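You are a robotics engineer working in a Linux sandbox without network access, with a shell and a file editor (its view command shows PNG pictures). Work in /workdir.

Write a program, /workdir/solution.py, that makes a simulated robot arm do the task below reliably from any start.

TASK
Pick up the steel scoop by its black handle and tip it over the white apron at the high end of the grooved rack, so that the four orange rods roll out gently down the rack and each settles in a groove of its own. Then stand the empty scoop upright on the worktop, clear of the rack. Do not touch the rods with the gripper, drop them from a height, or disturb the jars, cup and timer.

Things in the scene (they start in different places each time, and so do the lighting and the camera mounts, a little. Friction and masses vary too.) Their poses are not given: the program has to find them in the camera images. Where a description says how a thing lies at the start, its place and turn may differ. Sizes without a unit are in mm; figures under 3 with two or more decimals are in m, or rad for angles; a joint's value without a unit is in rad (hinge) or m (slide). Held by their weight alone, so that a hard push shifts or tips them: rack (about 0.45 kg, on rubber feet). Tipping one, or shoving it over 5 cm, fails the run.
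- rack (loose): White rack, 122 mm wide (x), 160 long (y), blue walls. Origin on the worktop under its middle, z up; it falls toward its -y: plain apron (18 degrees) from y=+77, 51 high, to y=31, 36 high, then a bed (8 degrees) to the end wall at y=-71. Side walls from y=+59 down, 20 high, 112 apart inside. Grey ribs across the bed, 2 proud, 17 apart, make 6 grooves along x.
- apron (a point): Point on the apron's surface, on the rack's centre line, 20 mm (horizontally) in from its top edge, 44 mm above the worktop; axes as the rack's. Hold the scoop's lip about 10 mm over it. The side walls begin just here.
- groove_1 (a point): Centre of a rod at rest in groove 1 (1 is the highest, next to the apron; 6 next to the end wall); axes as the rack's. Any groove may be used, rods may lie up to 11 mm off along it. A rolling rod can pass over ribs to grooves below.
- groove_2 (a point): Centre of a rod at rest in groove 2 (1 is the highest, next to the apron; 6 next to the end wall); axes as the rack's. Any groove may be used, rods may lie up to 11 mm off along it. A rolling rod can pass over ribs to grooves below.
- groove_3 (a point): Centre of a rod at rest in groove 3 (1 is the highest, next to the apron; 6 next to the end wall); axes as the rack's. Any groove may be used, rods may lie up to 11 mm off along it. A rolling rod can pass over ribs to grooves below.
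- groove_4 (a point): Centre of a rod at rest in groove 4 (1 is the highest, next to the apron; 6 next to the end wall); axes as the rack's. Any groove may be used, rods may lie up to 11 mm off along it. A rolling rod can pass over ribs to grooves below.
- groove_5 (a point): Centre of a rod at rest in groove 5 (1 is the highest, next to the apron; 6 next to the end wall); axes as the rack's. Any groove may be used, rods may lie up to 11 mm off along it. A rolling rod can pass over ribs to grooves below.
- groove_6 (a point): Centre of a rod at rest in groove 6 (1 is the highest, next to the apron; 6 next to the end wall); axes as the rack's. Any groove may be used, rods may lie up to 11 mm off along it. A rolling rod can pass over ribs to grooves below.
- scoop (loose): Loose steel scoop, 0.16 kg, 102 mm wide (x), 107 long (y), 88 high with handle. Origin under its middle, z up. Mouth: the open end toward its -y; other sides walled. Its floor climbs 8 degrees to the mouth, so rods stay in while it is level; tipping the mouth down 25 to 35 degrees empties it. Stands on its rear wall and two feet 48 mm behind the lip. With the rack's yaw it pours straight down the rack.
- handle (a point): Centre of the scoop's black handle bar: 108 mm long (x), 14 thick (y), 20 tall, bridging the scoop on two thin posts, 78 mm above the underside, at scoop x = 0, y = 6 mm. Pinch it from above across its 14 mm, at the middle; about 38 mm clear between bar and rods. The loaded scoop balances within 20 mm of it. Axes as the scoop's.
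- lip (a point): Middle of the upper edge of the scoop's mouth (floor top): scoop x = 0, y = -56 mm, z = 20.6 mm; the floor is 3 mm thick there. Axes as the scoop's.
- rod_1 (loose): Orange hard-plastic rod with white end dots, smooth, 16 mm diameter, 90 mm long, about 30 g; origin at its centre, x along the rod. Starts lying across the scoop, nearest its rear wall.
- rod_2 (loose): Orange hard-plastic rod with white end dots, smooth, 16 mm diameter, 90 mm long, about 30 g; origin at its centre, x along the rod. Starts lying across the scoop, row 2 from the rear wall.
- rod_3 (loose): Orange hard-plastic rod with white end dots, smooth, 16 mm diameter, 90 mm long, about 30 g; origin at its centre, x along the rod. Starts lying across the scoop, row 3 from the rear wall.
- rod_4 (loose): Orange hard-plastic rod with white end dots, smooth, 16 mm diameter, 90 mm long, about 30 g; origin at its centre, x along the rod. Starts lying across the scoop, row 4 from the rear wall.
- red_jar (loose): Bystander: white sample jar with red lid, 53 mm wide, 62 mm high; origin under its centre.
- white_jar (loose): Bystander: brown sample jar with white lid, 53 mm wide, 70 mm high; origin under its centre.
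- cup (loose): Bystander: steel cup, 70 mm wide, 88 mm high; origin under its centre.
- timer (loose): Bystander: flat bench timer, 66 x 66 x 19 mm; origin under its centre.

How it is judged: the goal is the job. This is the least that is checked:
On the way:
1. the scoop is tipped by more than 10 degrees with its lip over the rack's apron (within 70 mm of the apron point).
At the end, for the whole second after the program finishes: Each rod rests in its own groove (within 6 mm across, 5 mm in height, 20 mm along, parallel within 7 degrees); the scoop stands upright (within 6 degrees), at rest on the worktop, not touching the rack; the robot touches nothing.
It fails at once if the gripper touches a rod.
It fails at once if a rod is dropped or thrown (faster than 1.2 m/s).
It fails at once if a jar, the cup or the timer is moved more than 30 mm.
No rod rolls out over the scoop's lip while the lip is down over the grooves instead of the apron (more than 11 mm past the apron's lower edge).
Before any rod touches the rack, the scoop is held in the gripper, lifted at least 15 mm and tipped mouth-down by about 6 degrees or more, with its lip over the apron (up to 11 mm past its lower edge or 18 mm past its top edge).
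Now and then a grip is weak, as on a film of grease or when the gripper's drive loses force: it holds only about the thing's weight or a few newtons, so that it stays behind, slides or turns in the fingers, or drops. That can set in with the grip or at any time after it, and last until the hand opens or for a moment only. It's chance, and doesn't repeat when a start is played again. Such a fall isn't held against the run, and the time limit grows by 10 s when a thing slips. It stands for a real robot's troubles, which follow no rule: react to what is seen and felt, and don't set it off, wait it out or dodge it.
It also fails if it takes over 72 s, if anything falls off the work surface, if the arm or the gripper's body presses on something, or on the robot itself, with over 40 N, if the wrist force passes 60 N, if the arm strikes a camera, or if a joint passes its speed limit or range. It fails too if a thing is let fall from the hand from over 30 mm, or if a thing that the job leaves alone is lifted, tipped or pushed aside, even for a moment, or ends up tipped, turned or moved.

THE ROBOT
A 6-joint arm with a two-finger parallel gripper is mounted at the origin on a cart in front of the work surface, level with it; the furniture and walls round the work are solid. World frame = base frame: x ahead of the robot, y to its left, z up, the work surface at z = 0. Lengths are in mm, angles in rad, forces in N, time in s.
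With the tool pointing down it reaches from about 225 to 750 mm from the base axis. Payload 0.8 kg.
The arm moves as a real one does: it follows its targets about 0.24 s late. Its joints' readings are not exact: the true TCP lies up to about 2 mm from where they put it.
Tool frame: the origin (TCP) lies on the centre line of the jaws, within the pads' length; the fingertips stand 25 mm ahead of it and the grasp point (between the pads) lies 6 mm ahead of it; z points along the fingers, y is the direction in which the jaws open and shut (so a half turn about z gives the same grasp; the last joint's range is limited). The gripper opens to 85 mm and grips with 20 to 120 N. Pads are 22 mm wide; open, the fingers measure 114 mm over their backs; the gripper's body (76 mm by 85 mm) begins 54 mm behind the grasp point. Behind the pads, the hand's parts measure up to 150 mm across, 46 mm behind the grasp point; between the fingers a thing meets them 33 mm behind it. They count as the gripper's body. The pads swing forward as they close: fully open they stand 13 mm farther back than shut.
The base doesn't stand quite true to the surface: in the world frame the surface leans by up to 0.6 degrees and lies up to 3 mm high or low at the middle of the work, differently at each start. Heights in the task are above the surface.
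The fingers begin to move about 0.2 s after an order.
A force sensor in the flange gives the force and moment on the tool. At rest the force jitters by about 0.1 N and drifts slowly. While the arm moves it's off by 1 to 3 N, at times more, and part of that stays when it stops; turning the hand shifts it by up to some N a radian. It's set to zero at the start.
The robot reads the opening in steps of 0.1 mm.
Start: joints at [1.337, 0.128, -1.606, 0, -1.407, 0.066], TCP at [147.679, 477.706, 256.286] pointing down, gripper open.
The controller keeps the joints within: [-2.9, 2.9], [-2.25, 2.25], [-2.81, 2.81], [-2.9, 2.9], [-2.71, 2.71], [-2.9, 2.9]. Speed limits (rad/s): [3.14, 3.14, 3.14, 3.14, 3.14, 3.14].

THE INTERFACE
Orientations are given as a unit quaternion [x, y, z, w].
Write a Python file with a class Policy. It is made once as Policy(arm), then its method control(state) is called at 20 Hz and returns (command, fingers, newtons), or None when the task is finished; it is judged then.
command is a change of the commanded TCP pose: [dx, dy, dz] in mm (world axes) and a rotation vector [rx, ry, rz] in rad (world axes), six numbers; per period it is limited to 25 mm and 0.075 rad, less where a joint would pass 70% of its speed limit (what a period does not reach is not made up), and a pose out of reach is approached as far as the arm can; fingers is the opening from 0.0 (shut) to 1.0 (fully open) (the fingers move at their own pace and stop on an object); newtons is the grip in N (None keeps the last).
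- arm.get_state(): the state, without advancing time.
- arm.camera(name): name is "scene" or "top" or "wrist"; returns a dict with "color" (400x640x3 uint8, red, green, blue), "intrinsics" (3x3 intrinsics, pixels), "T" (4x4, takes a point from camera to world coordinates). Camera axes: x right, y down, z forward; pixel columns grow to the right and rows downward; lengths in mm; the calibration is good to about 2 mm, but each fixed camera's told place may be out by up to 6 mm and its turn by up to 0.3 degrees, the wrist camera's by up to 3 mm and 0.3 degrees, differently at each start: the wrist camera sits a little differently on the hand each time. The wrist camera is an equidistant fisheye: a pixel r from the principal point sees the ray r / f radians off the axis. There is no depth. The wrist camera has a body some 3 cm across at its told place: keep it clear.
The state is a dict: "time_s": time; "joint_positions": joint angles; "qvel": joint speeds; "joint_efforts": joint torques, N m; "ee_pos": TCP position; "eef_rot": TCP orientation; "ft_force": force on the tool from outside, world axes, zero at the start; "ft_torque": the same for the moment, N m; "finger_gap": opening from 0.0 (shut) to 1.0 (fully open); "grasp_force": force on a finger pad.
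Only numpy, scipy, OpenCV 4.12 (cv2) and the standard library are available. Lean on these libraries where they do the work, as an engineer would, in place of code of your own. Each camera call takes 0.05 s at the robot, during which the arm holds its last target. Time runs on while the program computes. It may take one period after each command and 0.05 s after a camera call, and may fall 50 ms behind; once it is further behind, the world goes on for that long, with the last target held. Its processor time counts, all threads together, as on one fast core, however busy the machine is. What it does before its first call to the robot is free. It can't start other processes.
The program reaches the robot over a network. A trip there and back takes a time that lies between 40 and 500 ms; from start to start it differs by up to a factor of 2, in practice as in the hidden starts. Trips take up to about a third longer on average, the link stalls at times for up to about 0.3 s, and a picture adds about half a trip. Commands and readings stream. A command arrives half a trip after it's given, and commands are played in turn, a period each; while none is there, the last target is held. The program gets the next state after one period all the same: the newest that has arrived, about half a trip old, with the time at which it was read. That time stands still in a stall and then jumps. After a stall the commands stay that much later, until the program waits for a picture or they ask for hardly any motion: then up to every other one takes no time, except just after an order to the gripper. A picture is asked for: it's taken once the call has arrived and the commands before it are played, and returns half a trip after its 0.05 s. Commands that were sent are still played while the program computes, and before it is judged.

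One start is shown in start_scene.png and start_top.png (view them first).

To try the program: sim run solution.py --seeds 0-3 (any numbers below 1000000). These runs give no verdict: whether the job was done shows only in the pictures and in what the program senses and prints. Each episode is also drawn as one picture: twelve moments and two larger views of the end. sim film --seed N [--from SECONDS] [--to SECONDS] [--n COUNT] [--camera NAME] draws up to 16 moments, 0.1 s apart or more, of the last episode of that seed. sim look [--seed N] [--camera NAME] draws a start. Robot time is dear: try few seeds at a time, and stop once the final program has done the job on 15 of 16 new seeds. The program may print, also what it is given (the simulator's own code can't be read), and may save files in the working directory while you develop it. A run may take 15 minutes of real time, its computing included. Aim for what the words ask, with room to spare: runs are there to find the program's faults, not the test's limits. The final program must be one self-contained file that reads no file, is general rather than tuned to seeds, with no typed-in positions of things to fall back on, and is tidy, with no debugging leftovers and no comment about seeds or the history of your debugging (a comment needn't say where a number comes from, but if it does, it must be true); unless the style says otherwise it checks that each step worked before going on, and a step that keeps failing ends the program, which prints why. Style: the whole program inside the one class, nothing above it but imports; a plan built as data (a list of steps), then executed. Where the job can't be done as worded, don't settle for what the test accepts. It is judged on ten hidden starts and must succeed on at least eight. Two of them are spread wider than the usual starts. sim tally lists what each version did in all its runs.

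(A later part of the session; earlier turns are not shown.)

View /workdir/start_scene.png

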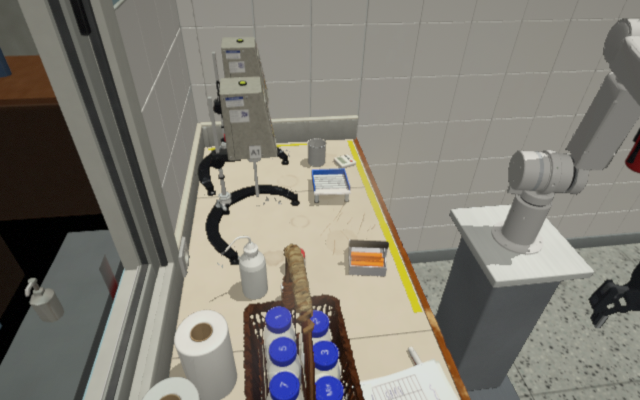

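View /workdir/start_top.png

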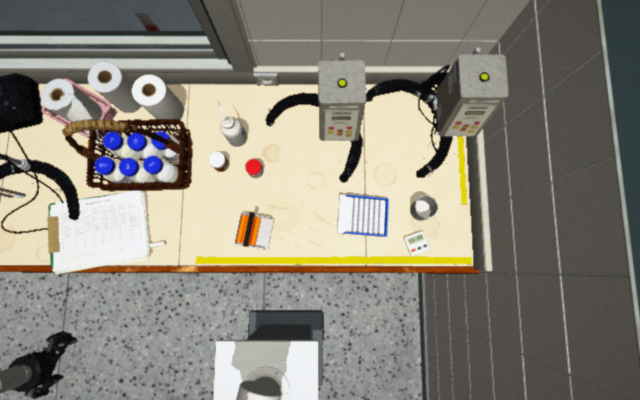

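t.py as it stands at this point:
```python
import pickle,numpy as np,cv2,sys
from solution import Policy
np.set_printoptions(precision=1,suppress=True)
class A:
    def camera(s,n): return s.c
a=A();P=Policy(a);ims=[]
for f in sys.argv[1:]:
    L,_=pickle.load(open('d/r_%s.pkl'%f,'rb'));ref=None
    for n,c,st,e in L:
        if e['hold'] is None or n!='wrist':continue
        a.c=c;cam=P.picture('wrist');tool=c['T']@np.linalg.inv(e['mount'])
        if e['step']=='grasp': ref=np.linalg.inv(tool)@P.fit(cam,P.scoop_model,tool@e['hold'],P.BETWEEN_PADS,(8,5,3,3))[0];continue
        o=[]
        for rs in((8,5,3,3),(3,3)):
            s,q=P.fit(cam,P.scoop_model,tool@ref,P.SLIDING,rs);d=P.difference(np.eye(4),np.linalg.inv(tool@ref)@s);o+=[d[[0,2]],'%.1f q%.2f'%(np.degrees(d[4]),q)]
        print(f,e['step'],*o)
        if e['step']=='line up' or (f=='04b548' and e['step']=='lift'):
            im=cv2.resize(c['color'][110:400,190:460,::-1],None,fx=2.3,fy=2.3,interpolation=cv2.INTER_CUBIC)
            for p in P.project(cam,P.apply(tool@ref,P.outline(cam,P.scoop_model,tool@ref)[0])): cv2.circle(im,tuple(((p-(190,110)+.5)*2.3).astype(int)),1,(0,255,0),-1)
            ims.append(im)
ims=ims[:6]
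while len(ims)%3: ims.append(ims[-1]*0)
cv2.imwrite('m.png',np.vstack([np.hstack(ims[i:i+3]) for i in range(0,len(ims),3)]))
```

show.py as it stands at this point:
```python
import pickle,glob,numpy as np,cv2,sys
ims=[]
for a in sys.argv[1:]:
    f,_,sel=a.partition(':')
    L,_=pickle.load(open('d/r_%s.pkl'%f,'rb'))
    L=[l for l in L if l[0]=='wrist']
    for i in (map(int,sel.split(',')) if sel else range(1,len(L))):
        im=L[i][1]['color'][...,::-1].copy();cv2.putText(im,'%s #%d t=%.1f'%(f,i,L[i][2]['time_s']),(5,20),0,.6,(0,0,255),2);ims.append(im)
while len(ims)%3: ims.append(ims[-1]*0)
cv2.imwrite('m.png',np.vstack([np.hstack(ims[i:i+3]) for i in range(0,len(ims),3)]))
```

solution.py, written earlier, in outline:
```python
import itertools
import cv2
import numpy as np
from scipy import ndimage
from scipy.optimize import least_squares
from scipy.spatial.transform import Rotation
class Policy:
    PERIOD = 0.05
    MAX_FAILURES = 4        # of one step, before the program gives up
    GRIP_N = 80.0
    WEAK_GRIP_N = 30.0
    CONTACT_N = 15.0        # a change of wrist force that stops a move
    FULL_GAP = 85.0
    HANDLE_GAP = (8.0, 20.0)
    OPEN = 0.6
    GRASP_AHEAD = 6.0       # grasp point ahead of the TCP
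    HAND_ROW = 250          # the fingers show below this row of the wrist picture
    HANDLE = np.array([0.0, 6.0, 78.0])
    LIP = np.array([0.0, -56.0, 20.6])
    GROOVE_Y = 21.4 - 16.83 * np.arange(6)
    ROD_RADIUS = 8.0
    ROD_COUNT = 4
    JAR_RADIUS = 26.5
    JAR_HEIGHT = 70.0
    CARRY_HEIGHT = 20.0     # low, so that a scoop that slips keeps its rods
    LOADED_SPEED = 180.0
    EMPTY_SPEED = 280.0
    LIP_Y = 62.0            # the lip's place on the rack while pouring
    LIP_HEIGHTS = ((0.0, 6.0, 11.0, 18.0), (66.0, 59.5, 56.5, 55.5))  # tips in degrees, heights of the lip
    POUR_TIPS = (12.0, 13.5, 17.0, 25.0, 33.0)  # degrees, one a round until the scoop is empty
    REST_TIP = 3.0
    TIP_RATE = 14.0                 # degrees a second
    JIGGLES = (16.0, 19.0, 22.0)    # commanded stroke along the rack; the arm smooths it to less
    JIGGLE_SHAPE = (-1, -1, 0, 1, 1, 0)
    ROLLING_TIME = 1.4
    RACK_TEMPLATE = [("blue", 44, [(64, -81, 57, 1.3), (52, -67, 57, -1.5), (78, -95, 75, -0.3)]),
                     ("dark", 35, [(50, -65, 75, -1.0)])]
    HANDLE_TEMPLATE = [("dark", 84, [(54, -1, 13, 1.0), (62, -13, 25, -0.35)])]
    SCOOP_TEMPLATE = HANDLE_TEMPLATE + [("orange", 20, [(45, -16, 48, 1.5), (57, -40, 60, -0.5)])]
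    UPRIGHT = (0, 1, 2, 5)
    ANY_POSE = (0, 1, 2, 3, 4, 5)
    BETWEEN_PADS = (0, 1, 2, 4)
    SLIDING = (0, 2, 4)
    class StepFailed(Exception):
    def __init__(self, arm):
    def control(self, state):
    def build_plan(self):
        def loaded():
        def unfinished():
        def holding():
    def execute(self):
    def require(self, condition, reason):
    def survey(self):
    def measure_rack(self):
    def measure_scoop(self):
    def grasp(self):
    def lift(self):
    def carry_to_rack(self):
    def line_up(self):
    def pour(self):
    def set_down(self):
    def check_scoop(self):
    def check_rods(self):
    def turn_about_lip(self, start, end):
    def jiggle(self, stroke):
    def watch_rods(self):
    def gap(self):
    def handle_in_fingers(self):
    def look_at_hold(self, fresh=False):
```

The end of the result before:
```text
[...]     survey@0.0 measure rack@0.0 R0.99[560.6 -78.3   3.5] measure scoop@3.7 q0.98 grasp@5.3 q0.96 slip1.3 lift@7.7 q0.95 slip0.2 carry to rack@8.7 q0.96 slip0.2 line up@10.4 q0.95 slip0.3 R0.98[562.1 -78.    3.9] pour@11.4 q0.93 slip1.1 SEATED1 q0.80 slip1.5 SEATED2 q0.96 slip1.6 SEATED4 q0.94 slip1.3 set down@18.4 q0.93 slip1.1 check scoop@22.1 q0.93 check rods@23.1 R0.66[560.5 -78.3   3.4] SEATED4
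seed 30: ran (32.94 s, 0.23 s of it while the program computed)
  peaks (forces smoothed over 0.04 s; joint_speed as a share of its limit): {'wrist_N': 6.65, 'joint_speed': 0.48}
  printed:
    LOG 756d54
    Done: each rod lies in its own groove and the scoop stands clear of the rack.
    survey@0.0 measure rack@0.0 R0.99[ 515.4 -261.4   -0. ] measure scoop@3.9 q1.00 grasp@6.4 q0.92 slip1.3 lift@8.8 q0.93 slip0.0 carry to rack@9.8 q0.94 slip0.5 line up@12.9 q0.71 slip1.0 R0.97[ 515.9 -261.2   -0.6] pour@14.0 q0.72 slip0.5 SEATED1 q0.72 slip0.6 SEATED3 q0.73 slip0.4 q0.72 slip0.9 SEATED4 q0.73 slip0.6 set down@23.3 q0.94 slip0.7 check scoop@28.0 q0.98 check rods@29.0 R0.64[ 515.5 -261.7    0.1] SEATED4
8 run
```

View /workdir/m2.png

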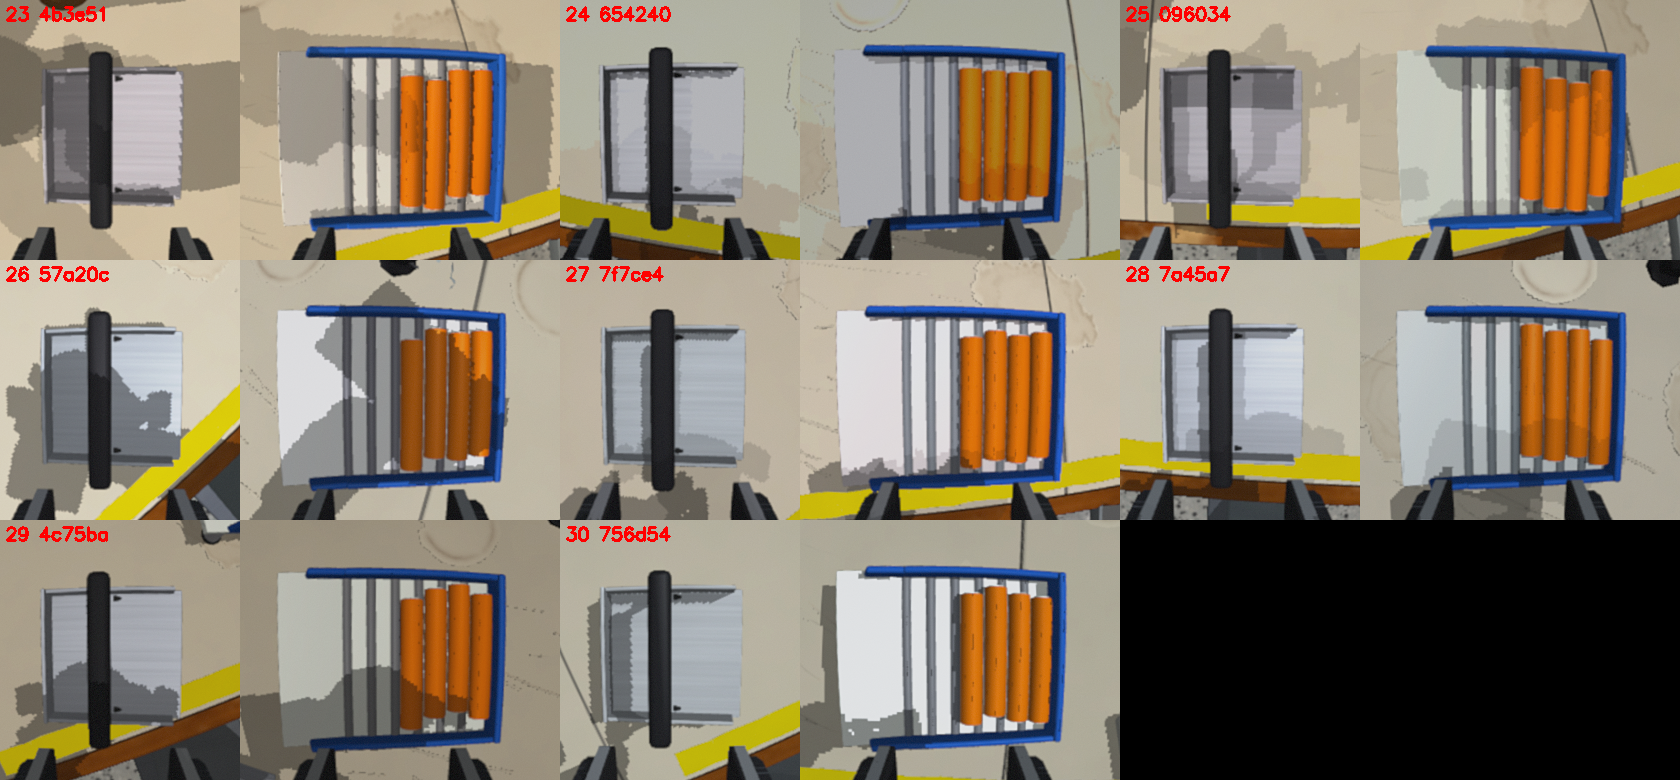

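```bash
cd /workdir; python3 t.py 7f7ce4 4b3e51| cut -c1-80 | paste - -; cat > t2.py <<'E'
import pickle,numpy as np,cv2,sys
from solution import Policy
np.set_printoptions(precision=2,suppress=True,linewidth=200)
class A:
    def camera(s,n): return s.c
a=A();P=Policy(a)
for f in sys.argv[1:]:
    L,S=pickle.load(open('d/r_%s.pkl'%f,'rb'))
    F=np.array([s['ft_force'] for s in S if s['step']=='pour']);a.c=L[-1][1];cam=P.picture('wrist');P.rack=L[-1][3]['rack']
    x,ac=P.grid((0,0),(32,4),2.);h=P.rack_height(P.GROOVE_Y)+8.5
    print(f,'Fz-F0 range',(F[:,2]-F[0,2]).min().round(1),(F[:,2]-F[0,2]).max().round(1),'grip',min(s['grasp_force'] for s in S if s['step']=='pour').__round__(0),np.array([np.percentile(P.mask_at(cam,'orange',x,y+ac,z,P.rack),8) for y,z in zip(P.GROOVE_Y,h)]))
E
python3 t2.py $(grep LOG o.txt | awk '{print $2}'); python3 show.py 7f7ce4:3,4,5,6,7,8
```

View /workdir/m.png

```text
7f7ce4 lift [-0.  -0.2] -0.0 q0.79 [-0.  -0.2] 0.0 q0.79	7f7ce4 carry to rack [ 0.  -3.6] 0.4 q0.64 [ 0.1 -3.5] 0.4 q0.64
7f7ce4 line up [-0.1 -4.9] 0.3 q0.61 [-0.1 -4.9] 0.3 q0.61	7f7ce4 pour [-0.  -4.6] 0.3 q0.59 [-0.  -4.7] 0.3 q0.59
7f7ce4 pour [ 0.  -4.3] 0.3 q0.66 [-0.  -4.3] 0.3 q0.66	7f7ce4 lift [-0.  -0.1] 0.1 q0.79 [-0.  -0.1] 0.0 q0.78
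7f7ce4 carry to rack [0.  0.4] 0.0 q0.76 [-0.   0.4] 0.0 q0.75	7f7ce4 line up [-0. -1.] -0.0 q0.64 [-0. -1.] -0.1 q0.64
7f7ce4 pour [ 0.1 -0.4] -0.1 q0.74 [ 0.1 -0.5] -0.1 q0.73	7f7ce4 pour [ 0.1 -0.5] -0.1 q0.74 [ 0.1 -0.6] -0.1 q0.73
7f7ce4 pour [0.4 2.4] 0.1 q0.60 [0.3 2.3] 0.1 q0.61	7f7ce4 pour [0.3 2.1] 0.1 q0.63 [0.3 2.2] 0.1 q0.64
7f7ce4 pour [0.2 2. ] 0.2 q0.63 [0.2 2. ] 0.2 q0.63	7f7ce4 pour [0.3 2. ] 0.1 q0.63 [0.3 2. ] 0.1 q0.64
7f7ce4 pour [0.3 2. ] 0.1 q0.65 [0.3 2. ] 0.1 q0.65	7f7ce4 set down [0.2 2.4] 0.2 q0.67 [0.2 2.4] 0.2 q0.65
4b3e51 lift [ 0.1 -0. ] -0.1 q0.96 [ 0. -0.] -0.1 q0.96	4b3e51 carry to rack [-0.4 -2.9] 0.3 q0.95 [-0.4 -2.9] 0.3 q0.95
4b3e51 line up [-0.4 -2.8] 0.3 q0.93 [-0.4 -2.8] 0.3 q0.93	4b3e51 pour [-0.7 -2.8] 0.5 q0.93 [-0.7 -2.8] 0.5 q0.92
4b3e51 pour [-0.8 -3. ] 0.6 q0.93 [-0.8 -3. ] 0.6 q0.93	4b3e51 pour [-0.9 -3.2] 0.7 q0.93 [-0.9 -3.2] 0.7 q0.94
4b3e51 pour [-0.9 -3.4] 0.7 q0.94 [-0.9 -3.4] 0.7 q0.94	4b3e51 pour [-1.  -3.4] 0.7 q0.93 [-1.  -3.4] 0.7 q0.93
4b3e51 pour [-0.9 -3.4] 0.7 q0.93 [-0.9 -3.4] 0.7 q0.94	4b3e51 set down [-0.6 -3.3] 0.4 q0.95 [-0.6 -3.3] 0.4 q0.94
4b3e51 Fz-F0 range -0.9 2.3 grip 82.0 [0. 0. 1. 1. 1. 1.]
654240 Fz-F0 range -0.0 2.7 grip 78.0 [0.   0.   0.88 0.84 0.95 0.95]
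096034 Fz-F0 range -0.9 2.2 grip 78.0 [0. 0. 1. 1. 1. 1.]
57a20c Fz-F0 range -0.8 2.0 grip 78.0 [0. 0. 1. 1. 1. 1.]
7f7ce4 Fz-F0 range -1.5 11.3 grip 0.0 [0. 0. 1. 1. 1. 1.]
7a45a7 Fz-F0 range -1.3 2.0 grip 78.0 [0. 0. 1. 1. 1. 1.]
4c75ba Fz-F0 range -1.6 1.8 grip 78.0 [0. 0. 1. 1. 1. 1.]
756d54 Fz-F0 range -0.8 2.3 grip 78.0 [0. 0. 1. 1. 1. 1.]
```

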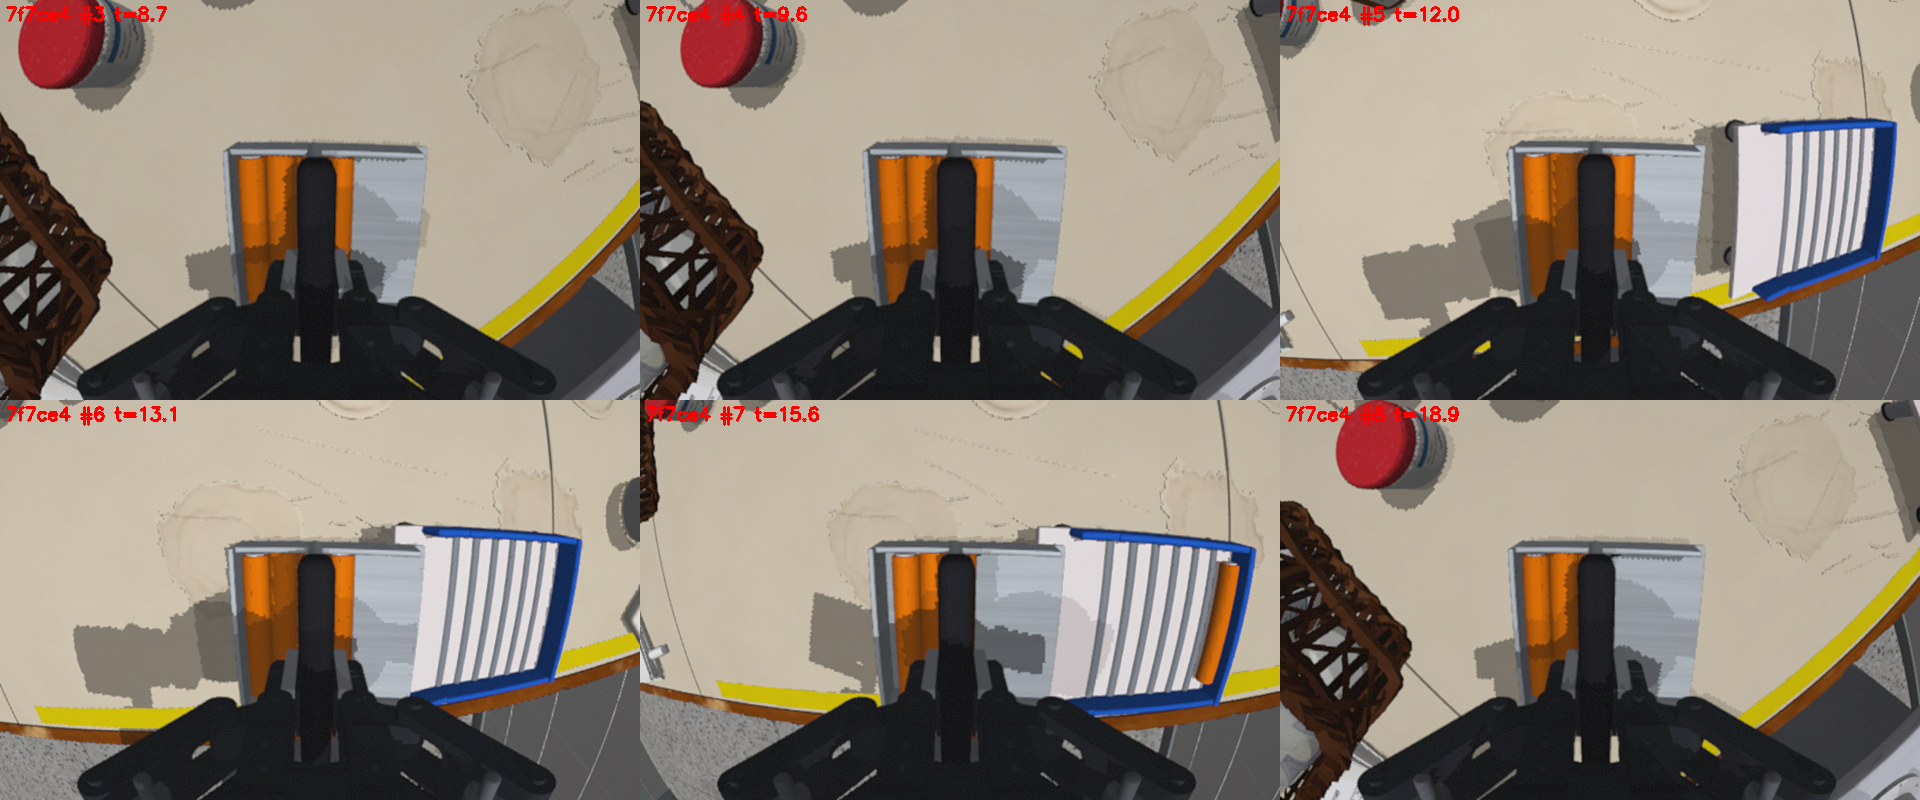

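```bash
cd /workdir; cat > t3.py <<'E'
import pickle,numpy as np,cv2,sys
from solution import Policy
np.set_printoptions(precision=1,suppress=True,formatter={'float':lambda x:'%5.1f'%x})
class A:
    def camera(s,n): return s.c
a=A();P=Policy(a);ims=[]
for f in sys.argv[1:]:
    L,_=pickle.load(open('d/r_%s.pkl'%f,'rb'));ref=None
    for n,c,st,e in L:
        if e['hold'] is None or n!='wrist':continue
        a.c=c;cam=P.picture('wrist');tool=c['T']@np.linalg.inv(e['mount'])
        if e['step']=='grasp': ref=e['hold']
        s,q=P.fit(cam,P.scoop_model,tool@ref,P.ANY_POSE,(8,5,3,3));d=P.difference(np.eye(4),np.linalg.inv(tool@ref)@s)
        print(f,'%-13s'%e['step'],d[:3],np.degrees(d[3:]),'%.2f grip %.0f gap %.1f'%(q,st['grasp_force'],st['finger_gap']*85))
E
python3 t3.py 7f7ce4 4b3e51 654240 4c75ba
```

```text
7f7ce4 grasp         [ -0.7  -1.8  -0.3] [  0.6   0.3   0.1] 0.96 grip 79 gap 12.8
7f7ce4 lift          [ -0.7  -1.6  -0.4] [  0.7   0.3   0.0] 0.96 grip 79 gap 12.8
7f7ce4 carry to rack [ -0.9  -3.1  -6.9] [ -0.2   0.5   0.1] 0.96 grip 82 gap 12.4
7f7ce4 line up       [ -0.9  -2.8  -7.5] [ -0.1   0.4   0.2] 0.95 grip 82 gap 12.4
7f7ce4 pour          [ -0.9  -3.0  -7.7] [ -0.1   0.4   0.1] 0.95 grip 88 gap 12.2
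7f7ce4 pour          [ -1.0  -3.1  -7.7] [ -0.3   0.5   0.1] 0.96 grip 88 gap 12.2
7f7ce4 grasp         [ -0.5  -1.8  -0.4] [  0.6   0.2   0.1] 0.96 grip 79 gap 12.8
7f7ce4 lift          [ -0.5  -1.6  -0.5] [  0.7   0.3   0.0] 0.95 grip 79 gap 12.8
7f7ce4 carry to rack [ -0.5  -1.7   0.1] [  0.7   0.3   0.0] 0.95 grip 79 gap 12.8
7f7ce4 line up       [ -0.4  -1.5  -0.5] [  0.9   0.2   0.1] 0.95 grip 79 gap 12.8
7f7ce4 pour          [ -0.4  -1.6  -0.5] [  0.8   0.2   0.1] 0.96 grip 79 gap 12.8
7f7ce4 pour          [ -0.4  -1.6  -0.5] [  0.8   0.2   0.1] 0.97 grip 79 gap 12.8
7f7ce4 pour          [ -0.4  -2.9  -0.6] [ -0.1   0.3   0.1] 0.96 grip 86 gap 12.6
7f7ce4 pour          [ -0.4  -2.9  -0.7] [ -0.1   0.3   0.1] 0.96 grip 91 gap 12.5
7f7ce4 pour          [ -0.5  -2.9  -0.8] [ -0.1   0.3   0.2] 0.94 grip 91 gap 12.5
7f7ce4 pour          [ -0.5  -2.9  -0.8] [ -0.1   0.3   0.1] 0.96 grip 92 gap 12.5
7f7ce4 pour          [ -0.4  -3.0  -1.1] [ -0.2   0.2   0.1] 0.97 grip 92 gap 12.5
7f7ce4 set down      [ -0.6  -3.0  -0.8] [ -0.2   0.3   0.1] 0.97 grip 92 gap 12.5
4b3e51 grasp         [  0.4  -1.2  -0.5] [ -0.0   0.1  -0.0] 0.97 grip 79 gap 12.6
4b3e51 lift          [  0.5  -1.0  -0.4] [  0.1   0.0  -0.0] 0.96 grip 78 gap 12.6
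4b3e51 carry to rack [  0.1  -1.4  -3.1] [ -0.2   0.4  -0.0] 0.95 grip 82 gap 12.4
4b3e51 line up       [  0.1  -1.4  -3.4] [ -0.1   0.5   0.0] 0.93 grip 82 gap 12.4
4b3e51 pour          [ -0.2  -1.5  -3.5] [ -0.1   0.6  -0.0] 0.95 grip 88 gap 12.2
4b3e51 pour          [ -0.4  -1.5  -3.7] [ -0.1   0.7  -0.0] 0.96 grip 89 gap 12.2
4b3e51 pour          [ -0.5  -1.4  -3.9] [ -0.1   0.8  -0.0] 0.95 grip 91 gap 12.1
4b3e51 pour          [ -0.5  -1.4  -4.0] [ -0.1   0.8   0.0] 0.95 grip 91 gap 12.1
4b3e51 pour          [ -0.5  -1.4  -4.0] [ -0.1   0.9   0.0] 0.95 grip 91 gap 12.1
4b3e51 pour          [ -0.5  -1.5  -4.1] [ -0.2   0.8   0.0] 0.95 grip 91 gap 12.1
4b3e51 set down      [ -0.2  -1.4  -3.9] [ -0.1   0.5  -0.1] 0.94 grip 91 gap 12.1
654240 grasp         [ -0.8   2.1  -1.0] [  0.6  -0.1   0.3] 0.98 grip 79 gap 12.8
654240 lift          [ -0.7   1.8  -1.0] [  0.3  -0.1   0.2] 0.95 grip 78 gap 12.8
654240 carry to rack [ -0.7   1.7  -0.8] [  0.3  -0.2   0.2] 0.96 grip 78 gap 12.8
654240 line up       [ -1.0   2.7  -3.4] [  0.9  -0.2   0.2] 0.76 grip 78 gap 12.8
654240 pour          [ -0.7   2.0  -3.1] [  0.5  -0.5   0.1] 0.76 grip 90 gap 12.5
654240 pour          [ -0.5   2.1  -3.3] [  0.6  -0.6   0.1] 0.75 grip 91 gap 12.5
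654240 pour          [ -0.4   2.0  -3.2] [  0.5  -0.6   0.2] 0.75 grip 95 gap 12.5
654240 pour          [ -0.4   2.2  -3.7] [  0.6  -0.6   0.2] 0.75 grip 94 gap 12.5
654240 pour          [ -0.3   1.9  -3.2] [  0.5  -0.6   0.1] 0.75 grip 95 gap 12.5
654240 pour          [ -0.1   1.7  -2.6] [  0.3  -0.6   0.2] 0.75 grip 95 gap 12.5
654240 set down      [ -0.0   1.3  -1.7] [ -0.0  -0.7   0.2] 0.94 grip 95 gap 12.5
4c75ba grasp         [  0.2  -1.4  -0.2] [ -0.1   0.0   0.1] 0.97 grip 79 gap 12.6
4c75ba lift          [  0.2  -1.3  -0.3] [ -0.0  -0.0   0.2] 0.97 grip 78 gap 12.6
4c75ba carry to rack [  0.2  -1.2  -0.3] [  0.0  -0.0   0.3] 0.95 grip 78 gap 12.6
4c75ba line up       [  0.2  -1.2  -0.4] [  0.1  -0.0   0.2] 0.93 grip 78 gap 12.6
4c75ba pour          [ -0.1  -1.4  -1.1] [ -0.1   0.2   0.3] 0.97 grip 89 gap 12.5
4c75ba pour          [ -0.4  -1.1  -1.9] [  0.2   0.4   0.2] 0.81 grip 90 gap 12.4
4c75ba pour          [ -0.5  -1.3  -1.6] [ -0.0   0.5   0.2] 0.97 grip 93 gap 12.4
4c75ba pour          [ -0.4  -1.2  -1.2] [  0.0   0.4   0.3] 0.96 grip 93 gap 12.4
4c75ba set down      [ -0.4  -1.3  -0.9] [ -0.0   0.5   0.2] 0.96 grip 93 gap 12.4
```

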